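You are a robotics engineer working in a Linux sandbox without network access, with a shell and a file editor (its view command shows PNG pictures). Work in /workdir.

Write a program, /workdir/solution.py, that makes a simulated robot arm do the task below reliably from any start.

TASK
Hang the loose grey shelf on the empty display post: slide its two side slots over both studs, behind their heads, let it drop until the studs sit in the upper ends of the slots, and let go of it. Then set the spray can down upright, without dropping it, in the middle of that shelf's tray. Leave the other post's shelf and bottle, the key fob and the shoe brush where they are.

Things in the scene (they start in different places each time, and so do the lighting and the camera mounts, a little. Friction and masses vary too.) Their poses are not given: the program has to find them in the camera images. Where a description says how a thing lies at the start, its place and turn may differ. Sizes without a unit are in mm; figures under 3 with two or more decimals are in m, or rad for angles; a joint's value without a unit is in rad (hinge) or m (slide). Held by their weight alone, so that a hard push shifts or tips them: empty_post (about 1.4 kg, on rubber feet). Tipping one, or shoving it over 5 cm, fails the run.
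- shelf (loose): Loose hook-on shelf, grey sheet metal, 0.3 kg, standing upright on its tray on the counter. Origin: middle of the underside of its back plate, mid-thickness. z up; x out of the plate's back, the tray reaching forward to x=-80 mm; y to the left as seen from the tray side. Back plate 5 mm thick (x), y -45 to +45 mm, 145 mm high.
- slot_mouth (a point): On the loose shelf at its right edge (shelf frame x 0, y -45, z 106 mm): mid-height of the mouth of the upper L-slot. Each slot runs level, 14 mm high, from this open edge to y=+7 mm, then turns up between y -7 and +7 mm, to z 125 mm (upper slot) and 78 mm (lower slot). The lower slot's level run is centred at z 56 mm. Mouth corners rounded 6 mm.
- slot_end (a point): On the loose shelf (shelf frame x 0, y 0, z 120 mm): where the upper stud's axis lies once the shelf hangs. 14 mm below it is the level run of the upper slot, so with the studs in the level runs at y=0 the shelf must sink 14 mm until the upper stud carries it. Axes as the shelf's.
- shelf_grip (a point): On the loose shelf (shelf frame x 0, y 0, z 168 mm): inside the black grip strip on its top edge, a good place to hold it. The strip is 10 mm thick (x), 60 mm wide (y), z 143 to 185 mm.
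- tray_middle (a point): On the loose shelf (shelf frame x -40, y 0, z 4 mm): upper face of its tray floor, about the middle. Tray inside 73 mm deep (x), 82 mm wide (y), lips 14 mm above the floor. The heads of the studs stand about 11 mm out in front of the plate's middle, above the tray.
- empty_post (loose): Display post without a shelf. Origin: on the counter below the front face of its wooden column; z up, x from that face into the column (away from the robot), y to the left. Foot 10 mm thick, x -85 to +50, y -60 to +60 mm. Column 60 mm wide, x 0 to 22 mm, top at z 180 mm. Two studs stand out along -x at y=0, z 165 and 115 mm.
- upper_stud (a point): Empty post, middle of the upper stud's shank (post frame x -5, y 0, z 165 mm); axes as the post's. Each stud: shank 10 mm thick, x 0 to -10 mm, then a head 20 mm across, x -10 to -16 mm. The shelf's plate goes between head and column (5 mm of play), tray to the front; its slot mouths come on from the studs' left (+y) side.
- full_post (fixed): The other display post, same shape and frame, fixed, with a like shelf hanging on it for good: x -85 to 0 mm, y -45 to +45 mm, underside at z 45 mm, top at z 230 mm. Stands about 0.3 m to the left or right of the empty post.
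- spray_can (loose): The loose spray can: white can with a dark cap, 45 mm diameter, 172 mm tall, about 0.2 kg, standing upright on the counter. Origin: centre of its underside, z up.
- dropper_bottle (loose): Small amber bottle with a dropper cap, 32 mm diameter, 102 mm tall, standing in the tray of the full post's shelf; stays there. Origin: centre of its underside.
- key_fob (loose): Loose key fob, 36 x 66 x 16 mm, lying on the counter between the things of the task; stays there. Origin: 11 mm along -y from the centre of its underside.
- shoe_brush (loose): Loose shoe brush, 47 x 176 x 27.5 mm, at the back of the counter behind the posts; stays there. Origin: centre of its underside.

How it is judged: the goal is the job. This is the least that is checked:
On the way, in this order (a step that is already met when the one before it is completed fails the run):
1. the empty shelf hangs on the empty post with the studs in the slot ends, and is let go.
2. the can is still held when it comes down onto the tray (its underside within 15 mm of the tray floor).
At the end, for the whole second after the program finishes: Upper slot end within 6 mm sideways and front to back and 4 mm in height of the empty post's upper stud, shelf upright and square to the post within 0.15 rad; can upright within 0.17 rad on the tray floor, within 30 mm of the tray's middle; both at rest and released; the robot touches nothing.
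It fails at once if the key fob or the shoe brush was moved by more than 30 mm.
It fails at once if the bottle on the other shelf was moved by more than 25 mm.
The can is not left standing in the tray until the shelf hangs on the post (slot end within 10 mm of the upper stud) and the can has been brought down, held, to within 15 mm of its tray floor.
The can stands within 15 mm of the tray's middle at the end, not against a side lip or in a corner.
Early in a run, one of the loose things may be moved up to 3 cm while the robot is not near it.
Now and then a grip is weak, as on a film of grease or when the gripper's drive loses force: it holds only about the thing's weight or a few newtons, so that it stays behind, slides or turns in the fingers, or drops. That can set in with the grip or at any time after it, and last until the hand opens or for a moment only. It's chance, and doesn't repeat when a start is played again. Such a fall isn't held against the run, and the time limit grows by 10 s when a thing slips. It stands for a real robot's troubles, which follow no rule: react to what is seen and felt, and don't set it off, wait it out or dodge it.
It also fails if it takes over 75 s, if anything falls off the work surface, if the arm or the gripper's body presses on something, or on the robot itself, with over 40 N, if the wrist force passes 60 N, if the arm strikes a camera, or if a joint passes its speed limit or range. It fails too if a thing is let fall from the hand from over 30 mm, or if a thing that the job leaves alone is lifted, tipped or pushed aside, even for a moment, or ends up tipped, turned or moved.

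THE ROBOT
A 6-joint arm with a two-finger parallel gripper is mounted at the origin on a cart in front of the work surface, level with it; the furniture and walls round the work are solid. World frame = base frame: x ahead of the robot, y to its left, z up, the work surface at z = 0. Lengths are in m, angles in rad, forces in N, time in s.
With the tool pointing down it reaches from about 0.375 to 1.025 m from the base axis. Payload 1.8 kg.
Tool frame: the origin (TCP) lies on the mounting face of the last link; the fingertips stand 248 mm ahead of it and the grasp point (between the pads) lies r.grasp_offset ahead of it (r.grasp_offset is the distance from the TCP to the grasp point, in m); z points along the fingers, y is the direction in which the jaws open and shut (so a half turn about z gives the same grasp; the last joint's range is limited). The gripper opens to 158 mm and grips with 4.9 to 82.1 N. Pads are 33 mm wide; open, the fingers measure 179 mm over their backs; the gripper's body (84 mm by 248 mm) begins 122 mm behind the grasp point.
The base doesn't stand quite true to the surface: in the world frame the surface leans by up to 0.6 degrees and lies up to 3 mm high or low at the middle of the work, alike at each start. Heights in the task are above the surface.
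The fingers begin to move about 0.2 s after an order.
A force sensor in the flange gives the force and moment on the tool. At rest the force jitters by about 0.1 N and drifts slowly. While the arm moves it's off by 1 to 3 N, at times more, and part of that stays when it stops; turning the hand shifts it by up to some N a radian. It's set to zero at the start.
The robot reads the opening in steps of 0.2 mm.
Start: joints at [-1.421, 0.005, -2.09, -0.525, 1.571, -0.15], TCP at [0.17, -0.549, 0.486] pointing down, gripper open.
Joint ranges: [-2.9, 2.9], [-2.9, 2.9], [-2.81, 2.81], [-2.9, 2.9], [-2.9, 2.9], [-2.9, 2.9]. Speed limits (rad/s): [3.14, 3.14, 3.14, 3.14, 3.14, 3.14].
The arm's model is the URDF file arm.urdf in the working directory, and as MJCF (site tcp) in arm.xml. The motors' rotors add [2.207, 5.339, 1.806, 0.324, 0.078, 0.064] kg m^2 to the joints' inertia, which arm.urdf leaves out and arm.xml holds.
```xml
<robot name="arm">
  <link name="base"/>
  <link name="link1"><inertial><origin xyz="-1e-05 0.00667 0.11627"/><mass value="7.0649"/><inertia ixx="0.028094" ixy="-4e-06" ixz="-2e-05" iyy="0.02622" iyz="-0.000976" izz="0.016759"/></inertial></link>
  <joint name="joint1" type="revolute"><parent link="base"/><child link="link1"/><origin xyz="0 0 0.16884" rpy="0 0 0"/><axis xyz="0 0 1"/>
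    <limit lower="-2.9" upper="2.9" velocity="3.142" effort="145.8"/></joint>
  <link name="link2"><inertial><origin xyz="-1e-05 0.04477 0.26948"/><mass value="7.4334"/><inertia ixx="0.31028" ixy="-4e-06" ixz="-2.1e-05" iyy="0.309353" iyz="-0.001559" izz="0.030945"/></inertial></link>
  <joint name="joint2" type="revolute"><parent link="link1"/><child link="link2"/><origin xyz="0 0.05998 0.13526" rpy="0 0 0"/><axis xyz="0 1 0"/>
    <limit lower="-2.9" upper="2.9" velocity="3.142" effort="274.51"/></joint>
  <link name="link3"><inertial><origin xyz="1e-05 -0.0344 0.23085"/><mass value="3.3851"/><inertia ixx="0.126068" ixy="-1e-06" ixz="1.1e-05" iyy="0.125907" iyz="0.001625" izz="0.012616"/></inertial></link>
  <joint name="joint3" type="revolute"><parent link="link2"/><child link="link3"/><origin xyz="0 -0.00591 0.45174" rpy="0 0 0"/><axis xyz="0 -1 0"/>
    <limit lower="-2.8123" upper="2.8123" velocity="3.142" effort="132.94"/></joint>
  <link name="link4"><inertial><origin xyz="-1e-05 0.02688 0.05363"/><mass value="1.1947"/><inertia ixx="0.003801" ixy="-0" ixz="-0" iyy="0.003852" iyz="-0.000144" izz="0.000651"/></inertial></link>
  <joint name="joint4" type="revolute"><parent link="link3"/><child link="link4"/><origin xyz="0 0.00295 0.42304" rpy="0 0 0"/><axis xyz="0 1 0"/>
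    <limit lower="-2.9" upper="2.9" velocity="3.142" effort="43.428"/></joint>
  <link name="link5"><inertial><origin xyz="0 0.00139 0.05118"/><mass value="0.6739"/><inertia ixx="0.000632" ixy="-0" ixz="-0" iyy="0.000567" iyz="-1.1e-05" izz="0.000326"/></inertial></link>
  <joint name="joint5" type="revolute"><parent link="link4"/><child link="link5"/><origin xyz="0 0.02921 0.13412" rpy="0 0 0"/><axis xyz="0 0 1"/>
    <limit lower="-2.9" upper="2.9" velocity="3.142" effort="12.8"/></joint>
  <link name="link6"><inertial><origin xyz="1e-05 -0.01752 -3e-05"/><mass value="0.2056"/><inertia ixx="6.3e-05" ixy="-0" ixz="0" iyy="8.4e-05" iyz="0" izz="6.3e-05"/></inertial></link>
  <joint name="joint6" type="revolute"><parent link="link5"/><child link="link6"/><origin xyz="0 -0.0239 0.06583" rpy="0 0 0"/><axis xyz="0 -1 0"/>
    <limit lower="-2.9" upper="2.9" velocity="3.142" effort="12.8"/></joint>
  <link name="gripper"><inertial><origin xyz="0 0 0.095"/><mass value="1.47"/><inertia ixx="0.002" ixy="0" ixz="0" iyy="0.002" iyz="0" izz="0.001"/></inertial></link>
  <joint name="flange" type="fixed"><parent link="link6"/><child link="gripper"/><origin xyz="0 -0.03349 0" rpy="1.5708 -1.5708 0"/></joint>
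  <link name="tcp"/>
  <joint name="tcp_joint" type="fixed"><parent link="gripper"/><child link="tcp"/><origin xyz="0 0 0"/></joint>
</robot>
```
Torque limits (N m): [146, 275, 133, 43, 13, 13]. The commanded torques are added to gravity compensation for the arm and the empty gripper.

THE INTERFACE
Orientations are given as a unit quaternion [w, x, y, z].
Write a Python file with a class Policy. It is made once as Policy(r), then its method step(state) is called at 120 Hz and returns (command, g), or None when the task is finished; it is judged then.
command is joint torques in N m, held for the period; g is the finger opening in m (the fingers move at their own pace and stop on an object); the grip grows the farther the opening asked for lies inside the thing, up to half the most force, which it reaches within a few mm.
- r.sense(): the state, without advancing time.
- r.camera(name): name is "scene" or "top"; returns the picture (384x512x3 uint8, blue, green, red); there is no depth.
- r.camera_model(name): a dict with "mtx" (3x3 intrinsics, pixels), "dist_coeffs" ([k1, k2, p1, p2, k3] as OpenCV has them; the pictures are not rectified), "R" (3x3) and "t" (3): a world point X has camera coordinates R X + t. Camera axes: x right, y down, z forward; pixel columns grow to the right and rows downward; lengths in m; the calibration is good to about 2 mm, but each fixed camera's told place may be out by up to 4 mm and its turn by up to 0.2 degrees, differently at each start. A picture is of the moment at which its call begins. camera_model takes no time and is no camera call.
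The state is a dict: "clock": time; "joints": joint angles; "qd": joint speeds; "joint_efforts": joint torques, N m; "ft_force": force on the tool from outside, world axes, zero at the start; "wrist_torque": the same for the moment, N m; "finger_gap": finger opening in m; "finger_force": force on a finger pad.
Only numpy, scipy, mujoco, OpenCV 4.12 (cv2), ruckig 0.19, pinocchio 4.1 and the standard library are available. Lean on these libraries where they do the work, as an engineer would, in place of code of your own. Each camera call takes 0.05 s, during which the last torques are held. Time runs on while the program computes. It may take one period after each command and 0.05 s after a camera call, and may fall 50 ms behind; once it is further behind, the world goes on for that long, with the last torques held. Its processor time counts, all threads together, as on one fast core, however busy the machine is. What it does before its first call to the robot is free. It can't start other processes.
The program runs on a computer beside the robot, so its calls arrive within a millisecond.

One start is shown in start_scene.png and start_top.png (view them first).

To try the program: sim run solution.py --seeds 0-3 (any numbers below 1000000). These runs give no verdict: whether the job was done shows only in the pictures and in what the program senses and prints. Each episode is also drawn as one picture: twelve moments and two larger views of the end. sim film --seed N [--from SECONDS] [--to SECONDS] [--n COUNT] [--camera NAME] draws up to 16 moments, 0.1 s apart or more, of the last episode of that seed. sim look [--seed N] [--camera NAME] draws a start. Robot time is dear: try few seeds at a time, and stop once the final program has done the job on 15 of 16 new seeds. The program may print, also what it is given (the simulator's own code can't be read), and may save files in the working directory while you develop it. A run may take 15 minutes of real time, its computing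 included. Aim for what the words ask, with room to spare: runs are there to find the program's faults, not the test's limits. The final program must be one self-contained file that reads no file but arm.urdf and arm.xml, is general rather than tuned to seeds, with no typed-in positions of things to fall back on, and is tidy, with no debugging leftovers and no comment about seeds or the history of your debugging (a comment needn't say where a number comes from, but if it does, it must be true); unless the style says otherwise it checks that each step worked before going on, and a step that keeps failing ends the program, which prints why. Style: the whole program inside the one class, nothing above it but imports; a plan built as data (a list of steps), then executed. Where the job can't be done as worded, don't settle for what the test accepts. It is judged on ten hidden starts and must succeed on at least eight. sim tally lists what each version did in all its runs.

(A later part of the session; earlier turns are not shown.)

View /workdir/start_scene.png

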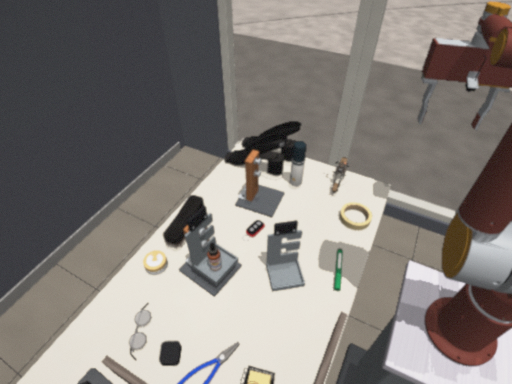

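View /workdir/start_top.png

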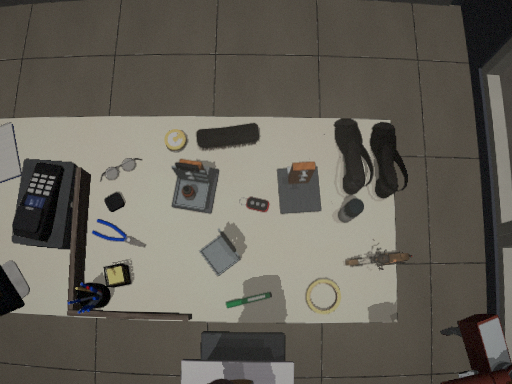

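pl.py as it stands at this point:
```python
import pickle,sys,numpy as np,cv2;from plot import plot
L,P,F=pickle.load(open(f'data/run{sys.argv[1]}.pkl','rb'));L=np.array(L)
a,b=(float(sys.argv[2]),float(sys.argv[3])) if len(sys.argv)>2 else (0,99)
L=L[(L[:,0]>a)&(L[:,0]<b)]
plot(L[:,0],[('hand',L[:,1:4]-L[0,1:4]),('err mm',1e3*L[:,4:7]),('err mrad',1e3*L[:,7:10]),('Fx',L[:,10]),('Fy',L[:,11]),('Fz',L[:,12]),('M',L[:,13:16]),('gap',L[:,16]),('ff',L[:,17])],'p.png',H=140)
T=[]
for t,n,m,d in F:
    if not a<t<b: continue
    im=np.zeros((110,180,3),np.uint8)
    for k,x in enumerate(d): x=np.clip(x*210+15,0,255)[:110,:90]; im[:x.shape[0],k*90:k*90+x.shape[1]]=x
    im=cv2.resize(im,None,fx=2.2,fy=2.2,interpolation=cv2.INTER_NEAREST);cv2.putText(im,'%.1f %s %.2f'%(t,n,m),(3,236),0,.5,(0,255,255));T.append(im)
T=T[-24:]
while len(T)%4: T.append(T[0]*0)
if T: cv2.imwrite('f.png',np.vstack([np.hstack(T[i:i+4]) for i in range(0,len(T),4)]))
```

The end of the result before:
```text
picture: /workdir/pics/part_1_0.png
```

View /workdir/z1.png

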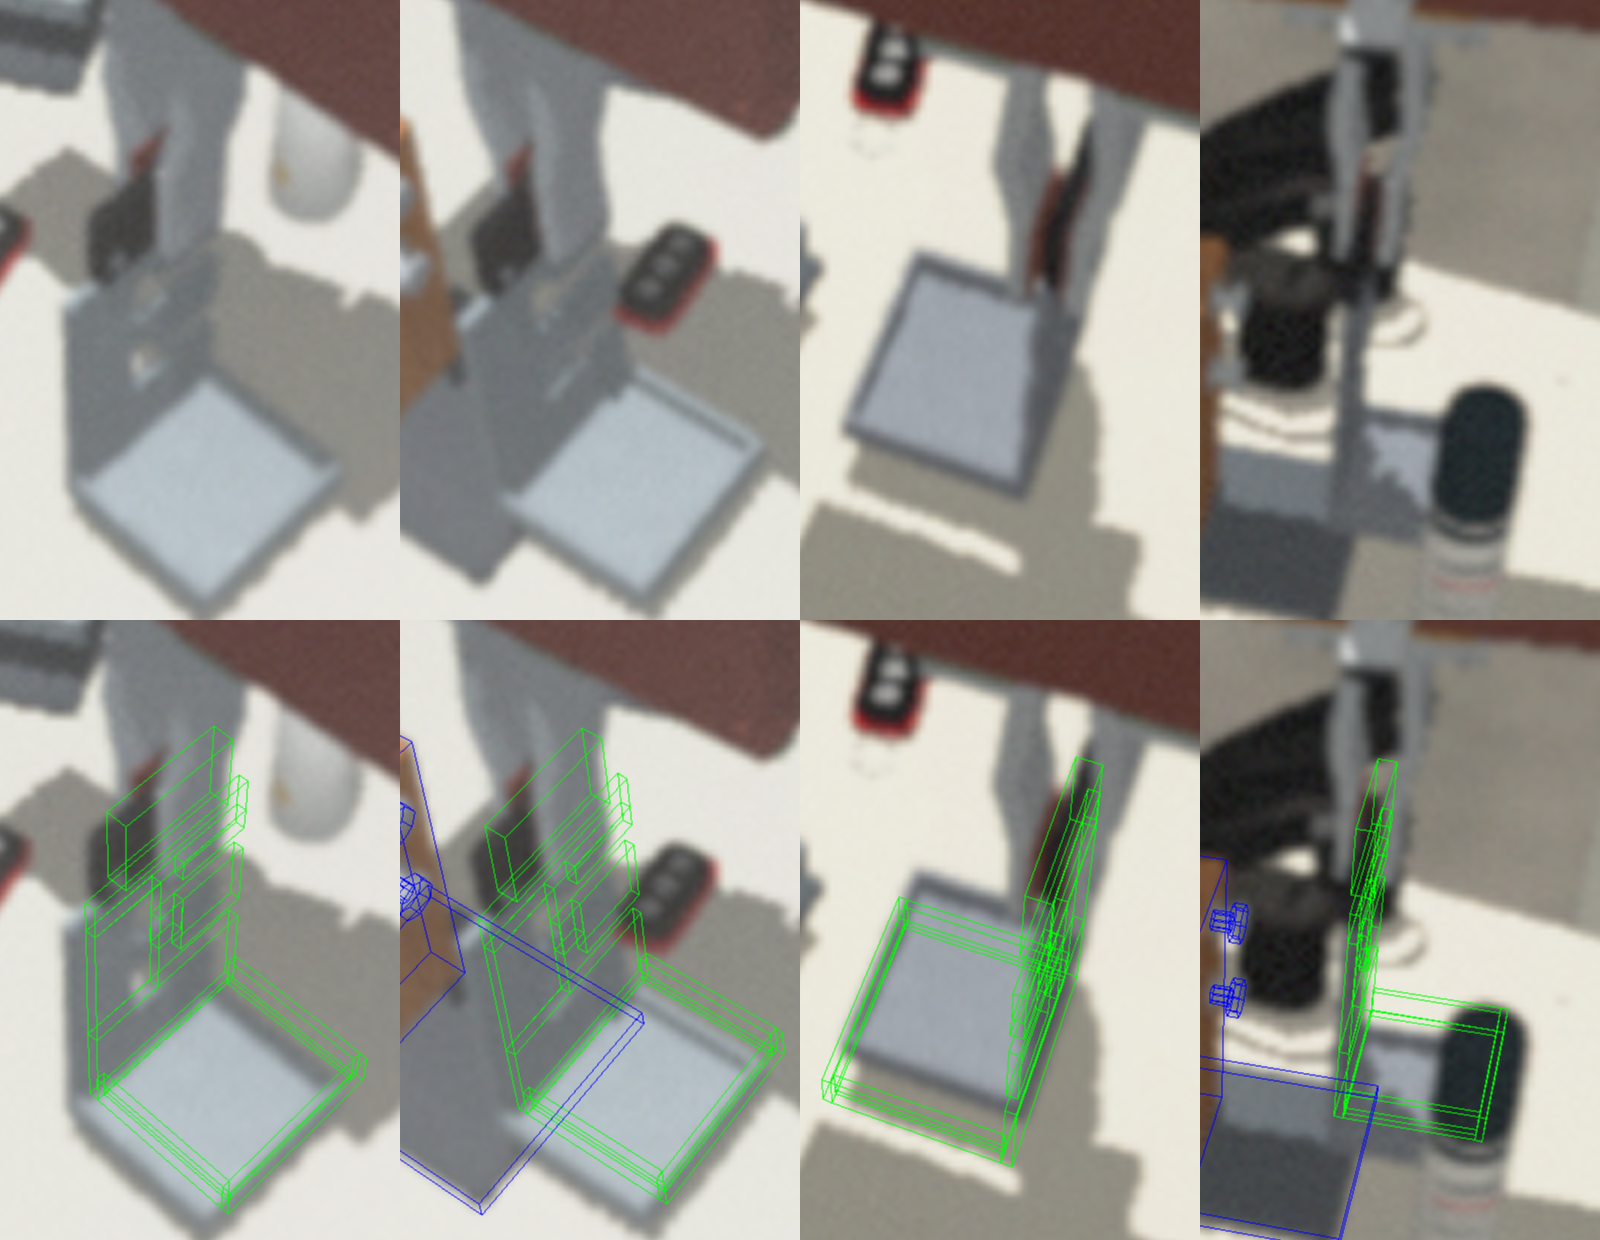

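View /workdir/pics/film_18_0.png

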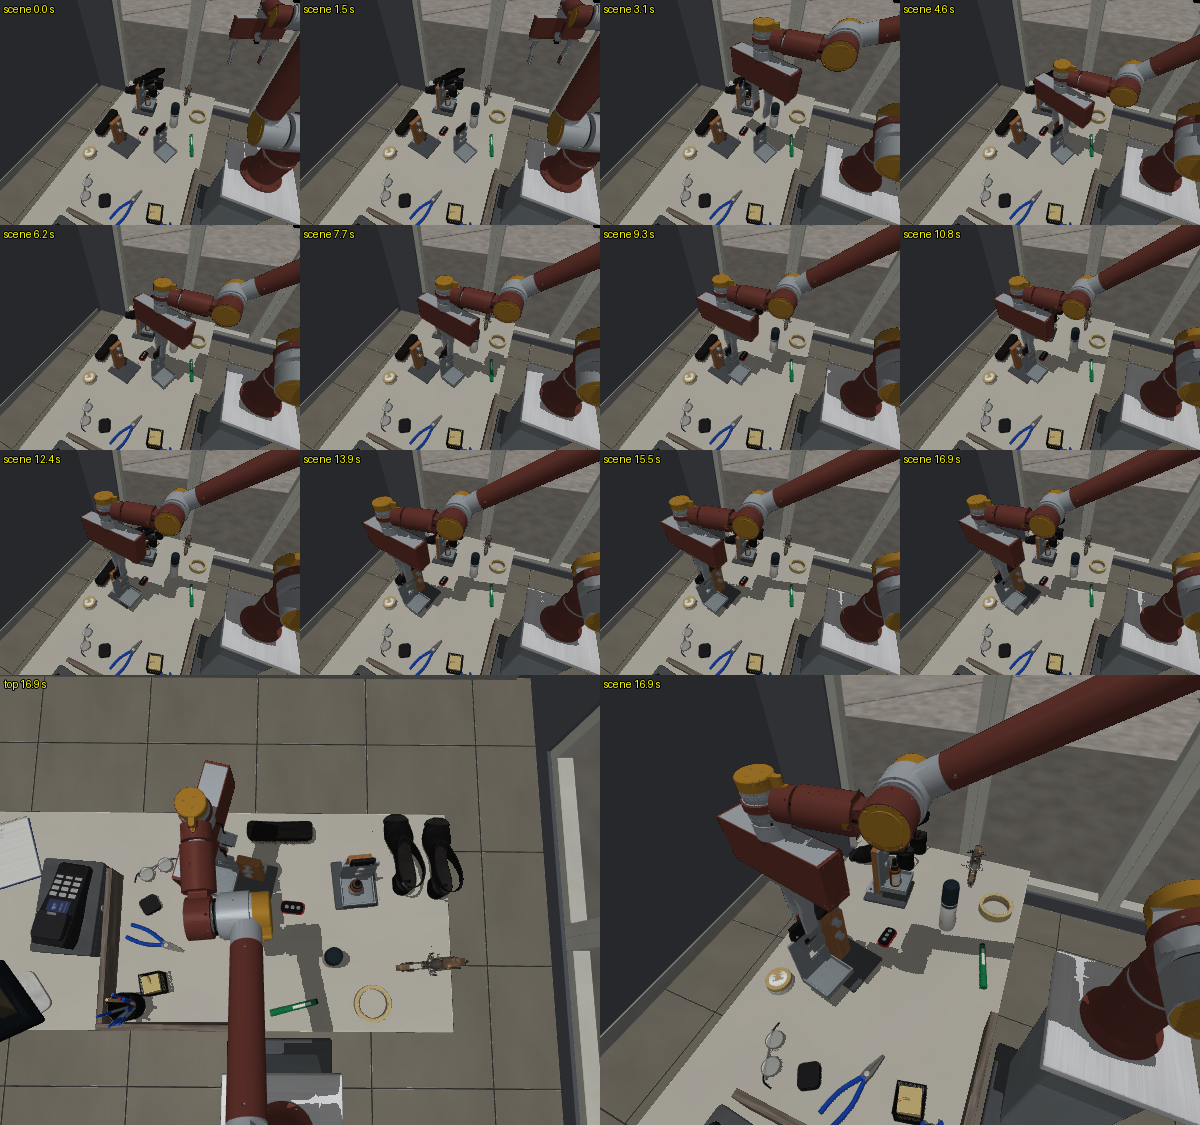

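```bash
cd /workdir; python pl.py 0 3.3 7; sim film --seed 0 --from 4.4 --to 6.6 --n 9
```

View /workdir/p.png

View /workdir/pics/part_2_0.png

```text
picture: /workdir/pics/part_2_0.png
```

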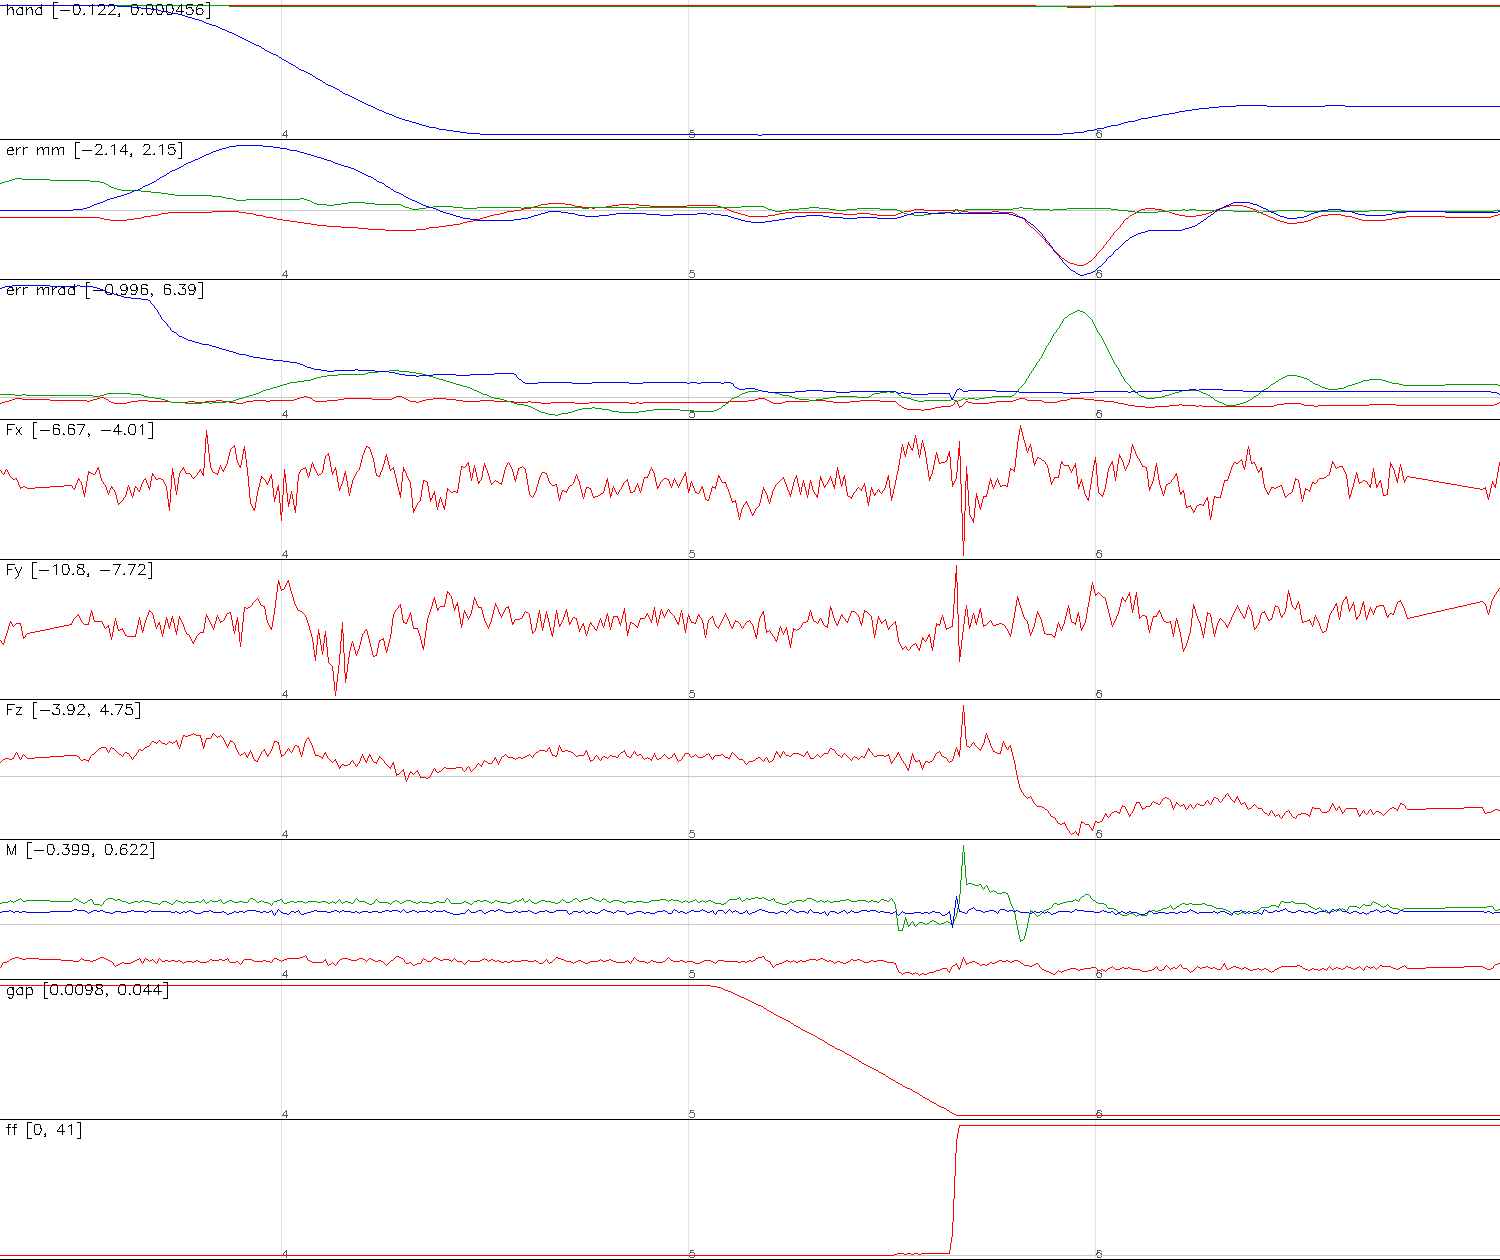

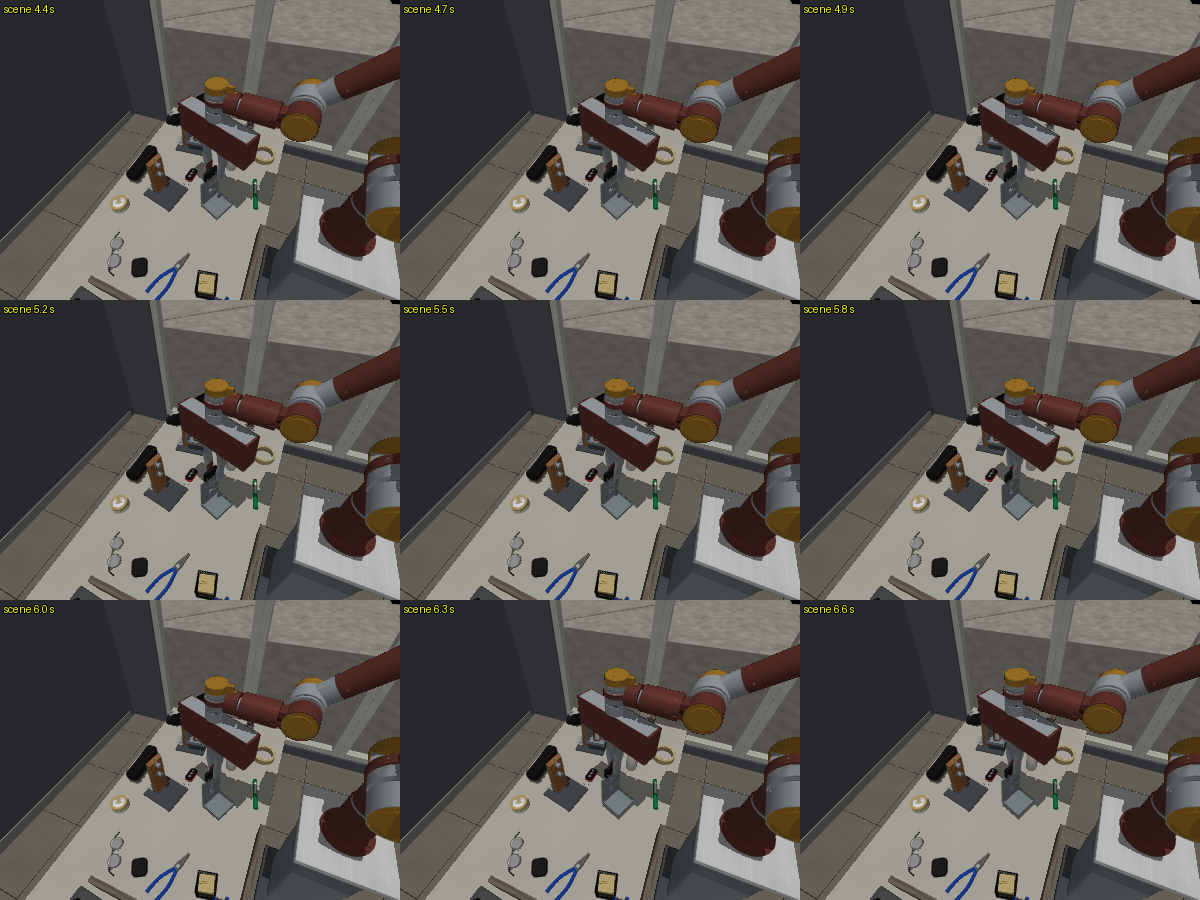

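```bash
cd /workdir; for t in 5.3 5.6 5.7 5.8 6.0 6.6; do sim film --seed 0 --from $t --to $t --n 1; done; python -c "
import cv2,numpy as np
I=[cv2.imread(f'pics/part_{i}_0.png') for i in range(3,9)];print(I[0].shape)
h,w=I[0].shape[:2]
T=[cv2.resize(i[int(.42*h):int(.78*h),int(.46*w):int(.63*w)],(500,790),interpolation=cv2.INTER_CUBIC) for i in I]
for t in T: t[::50,::3]=(0,255,0);t[::3,::50]=(0,255,0)
cv2.imwrite('z1.png',np.vstack([np.hstack(T[:3]),np.hstack(T[3:])]))"
```

View /workdir/z1.png

```text
picture: /workdir/pics/part_3_0.png
picture: /workdir/pics/part_4_0.png
picture: /workdir/pics/part_5_0.png
picture: /workdir/pics/part_6_0.png
picture: /workdir/pics/part_7_0.png
picture: /workdir/pics/part_8_0.png
(450, 1200, 3)
```

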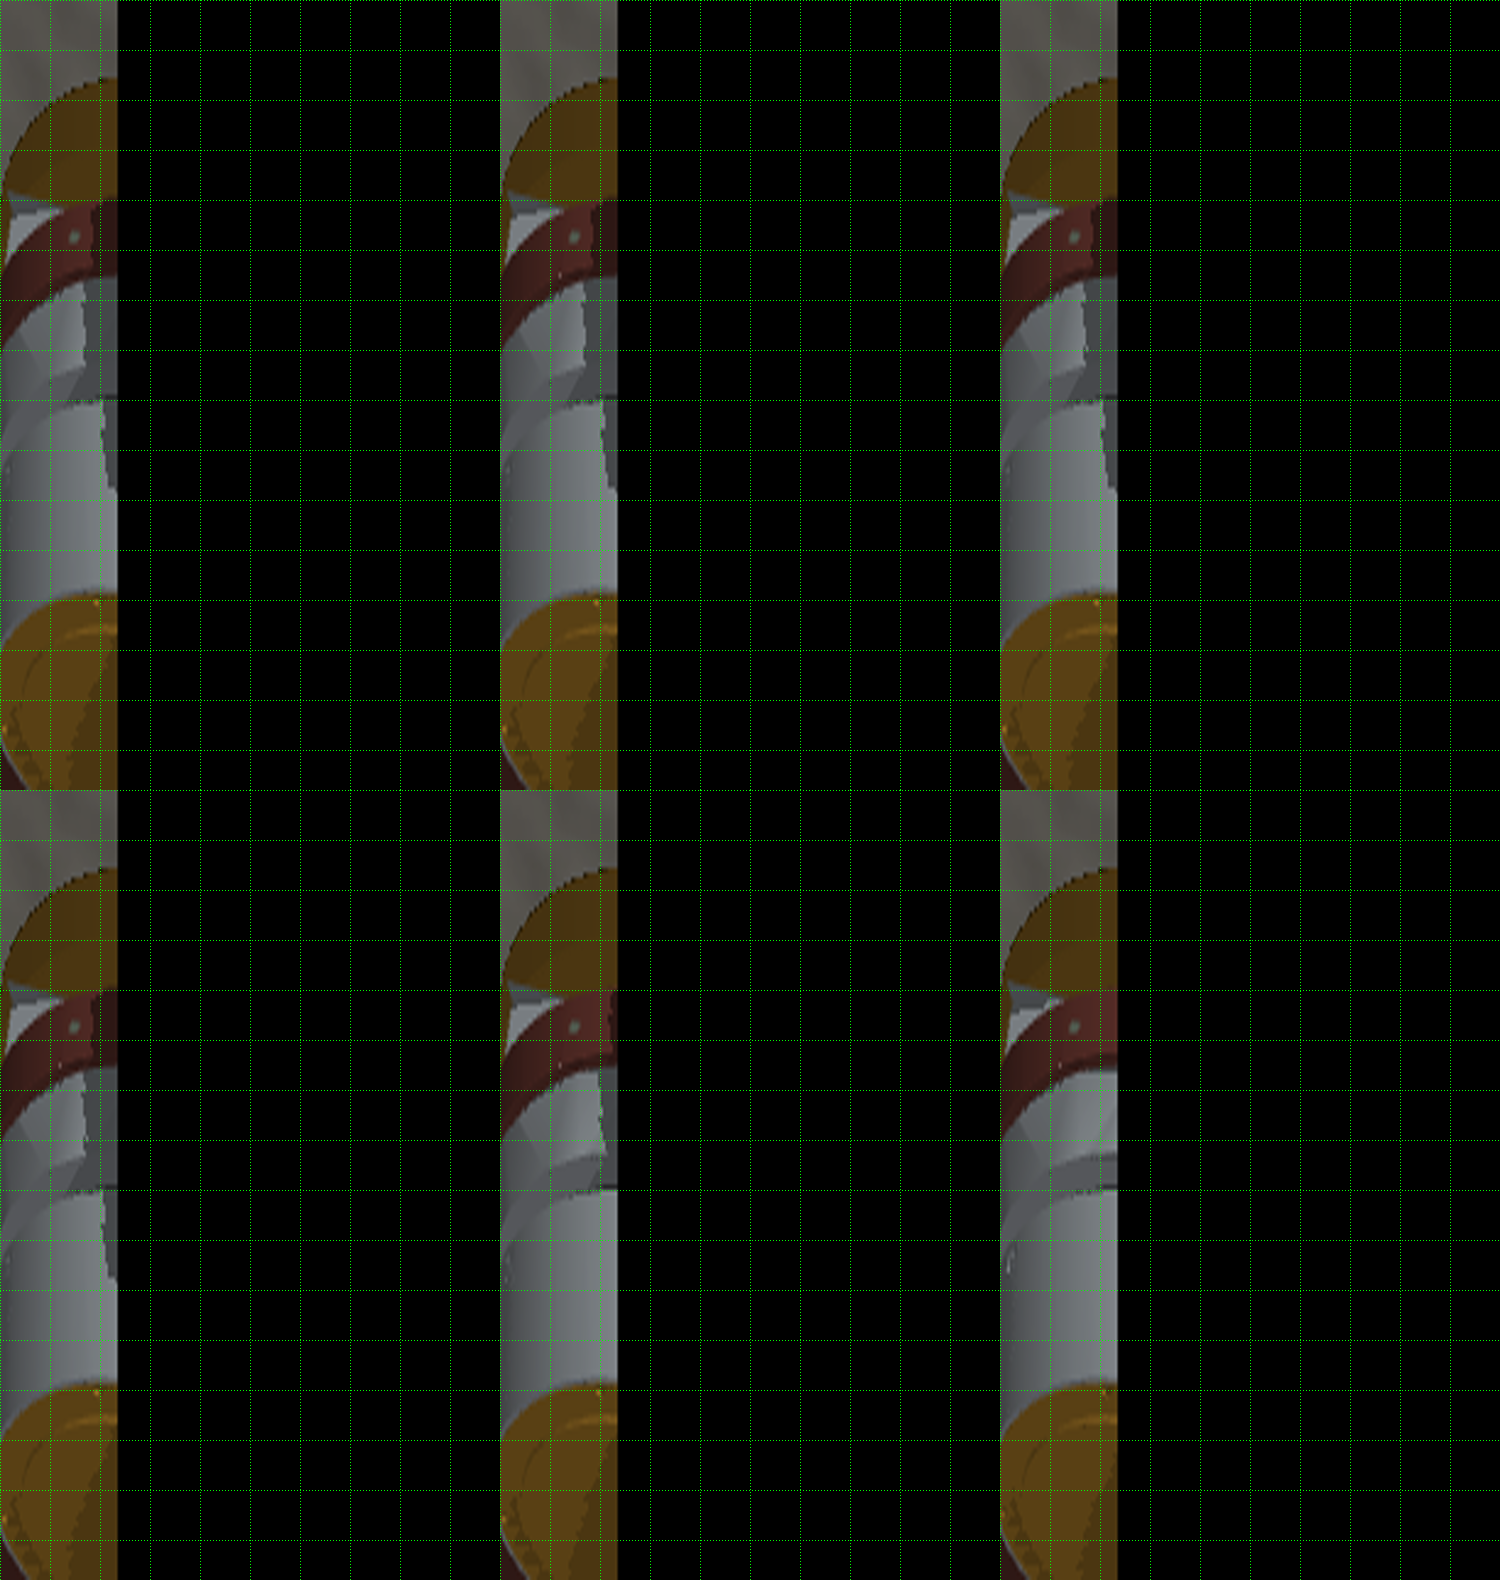

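```bash
cd /workdir; python -c "
import cv2,numpy as np
I=[cv2.imread(f'pics/part_{i}_0.png') for i in range(3,9)]
T=[cv2.resize(i[200:340,280:370],None,fx=5.5,fy=5.5,interpolation=cv2.INTER_CUBIC) for i in I]
T=[cv2.convertScaleAbs(t,alpha=1.5) for t in T]
for t in T: t[::55,::4]=(0,255,0);t[::4,::55]=(0,255,0)
cv2.imwrite('z1.png',np.vstack([np.hstack(T[:3]),np.hstack(T[3:])]))"
```

View /workdir/z1.png

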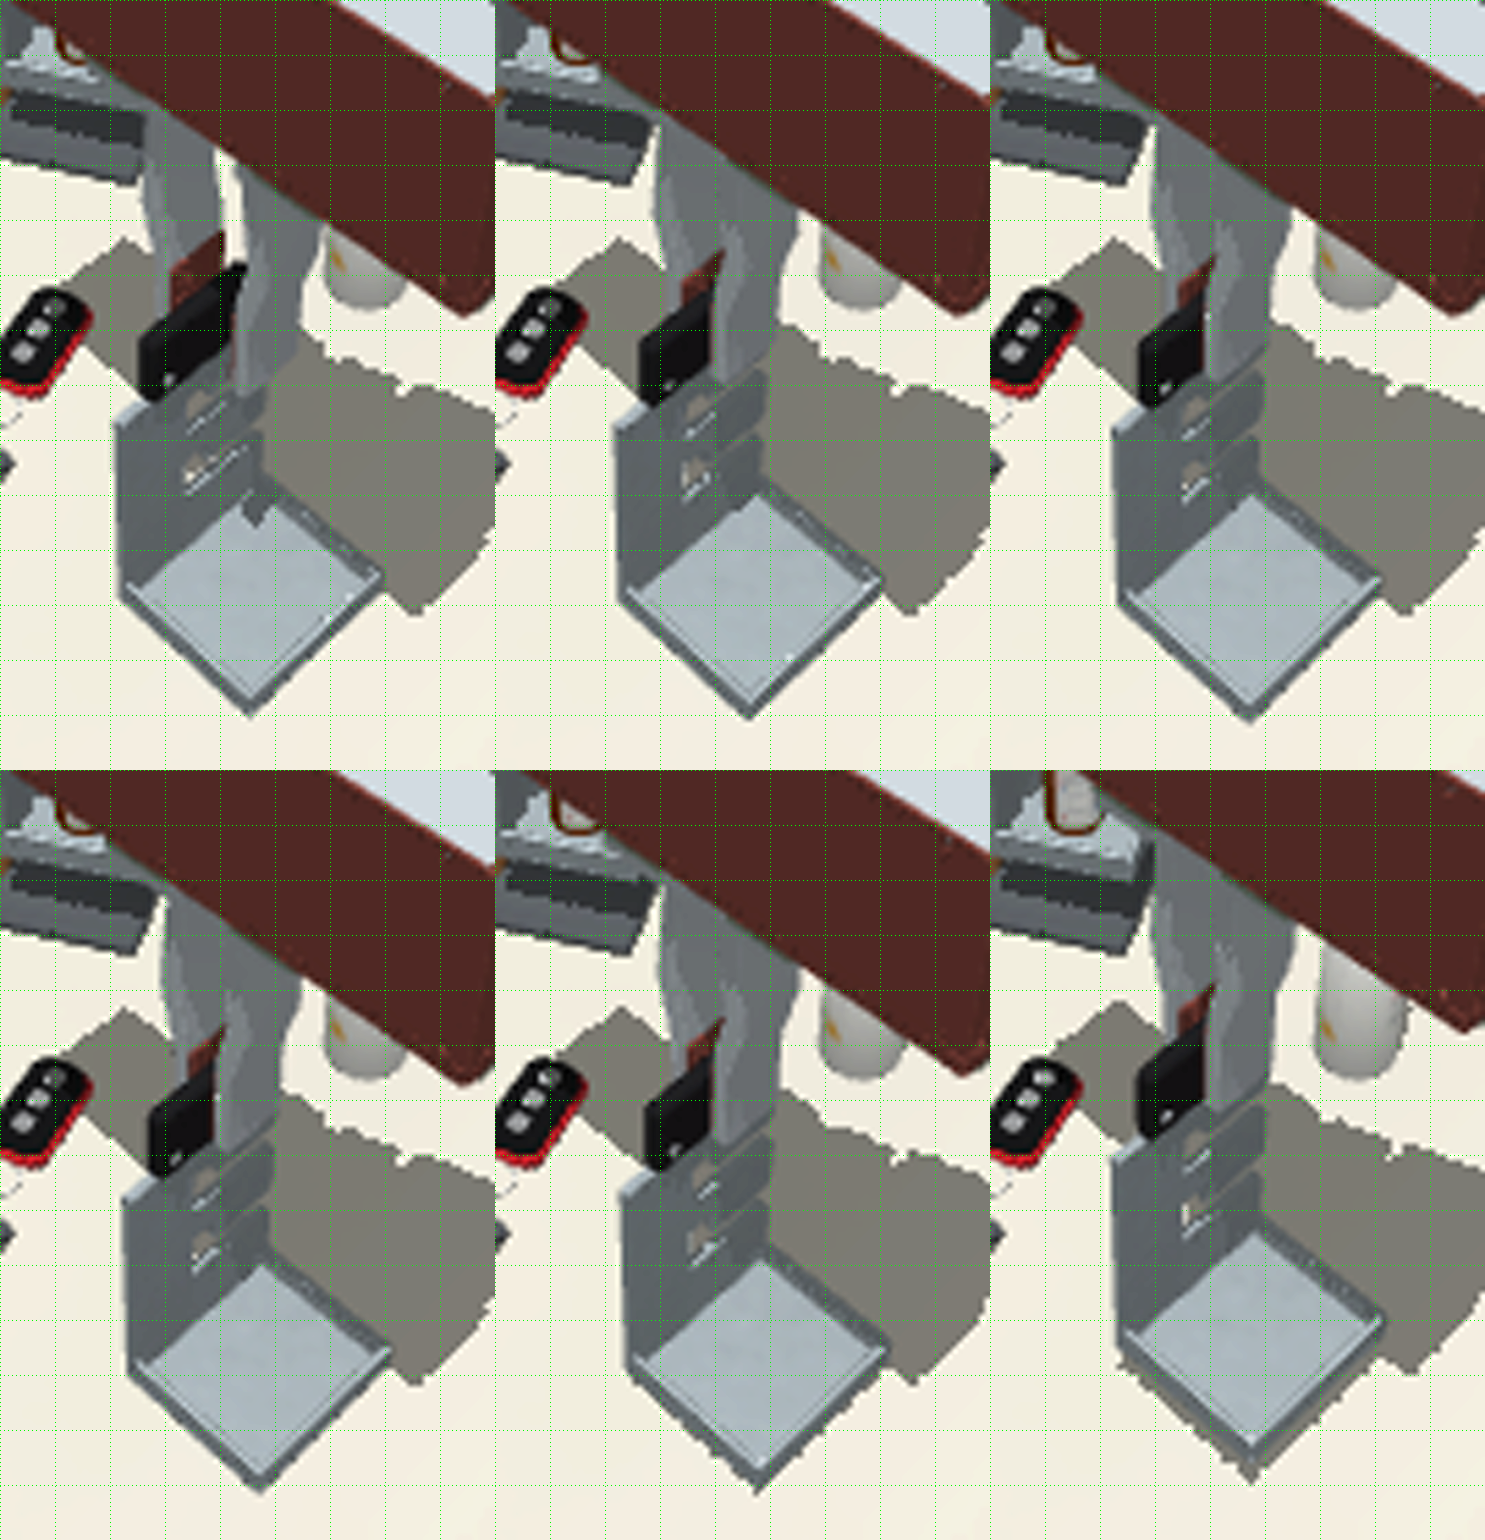

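```bash
cd /workdir; rm pics/part*; for t in 0.5 3.0 3.4 3.8 4.1 4.6; do sim film --seed 0 --from $t --to $t --n 1; done >l; python -c "
import cv2,numpy as np
I=[cv2.imread(l.split()[1]) for l in open('l')]
T=[cv2.resize(i[200:340,280:370],None,fx=5.5,fy=5.5,interpolation=cv2.INTER_CUBIC) for i in I]
T=[cv2.convertScaleAbs(t,alpha=1.5) for t in T]
for t in T: t[::55,::4]=(0,255,0);t[::4,::55]=(0,255,0)
cv2.imwrite('z1.png',np.vstack([np.hstack(T[:3]),np.hstack(T[3:])]))"
```

View /workdir/z1.png

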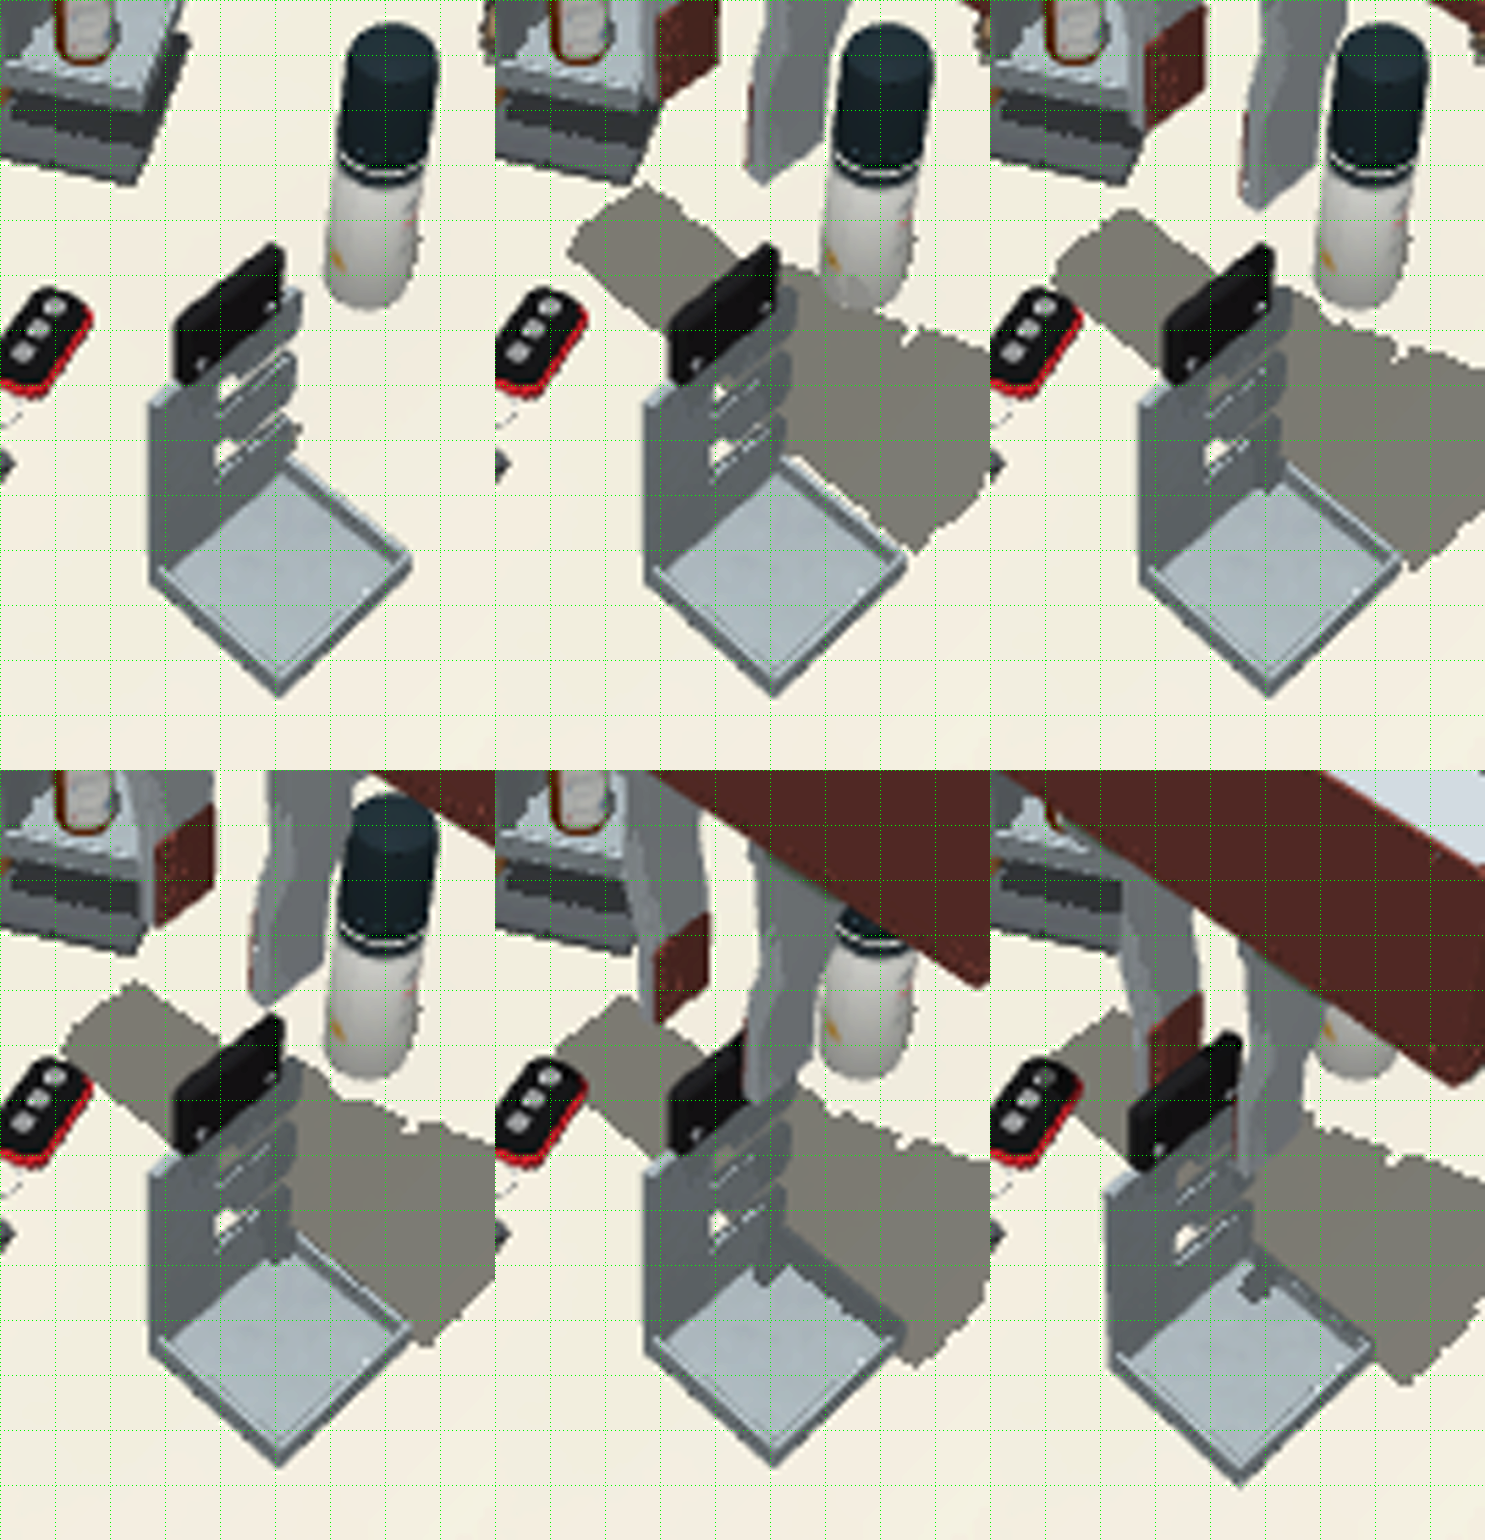

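```bash
cd /workdir; rm pics/part*; for t in 3.4 3.9 4.1 4.2 4.3 4.4 4.6 5.0; do sim film --seed 1 --from $t --to $t --n 1; done >l;  for t in 4.2 4.3 4.4 4.5; do sim film --seed 0 --from $t --to $t --n 1; done >>l; python -c "
import cv2,numpy as np
I=[cv2.imread(l.split()[1]) for l in open('l')]
T=[cv2.resize(i[230:370,270:360] if k<8 else i[200:340,280:370],None,fx=3.6,fy=3.6,interpolation=cv2.INTER_CUBIC) for k,i in enumerate(I)]
T=[cv2.convertScaleAbs(t,alpha=1.5) for t in T]
for t in T: t[::54,::4]=(0,255,0);t[::4,::54]=(0,255,0)
cv2.imwrite('z1.png',np.vstack([np.hstack(T[i:i+4]) for i in (0,4,8)]))"
```

View /workdir/z1.png

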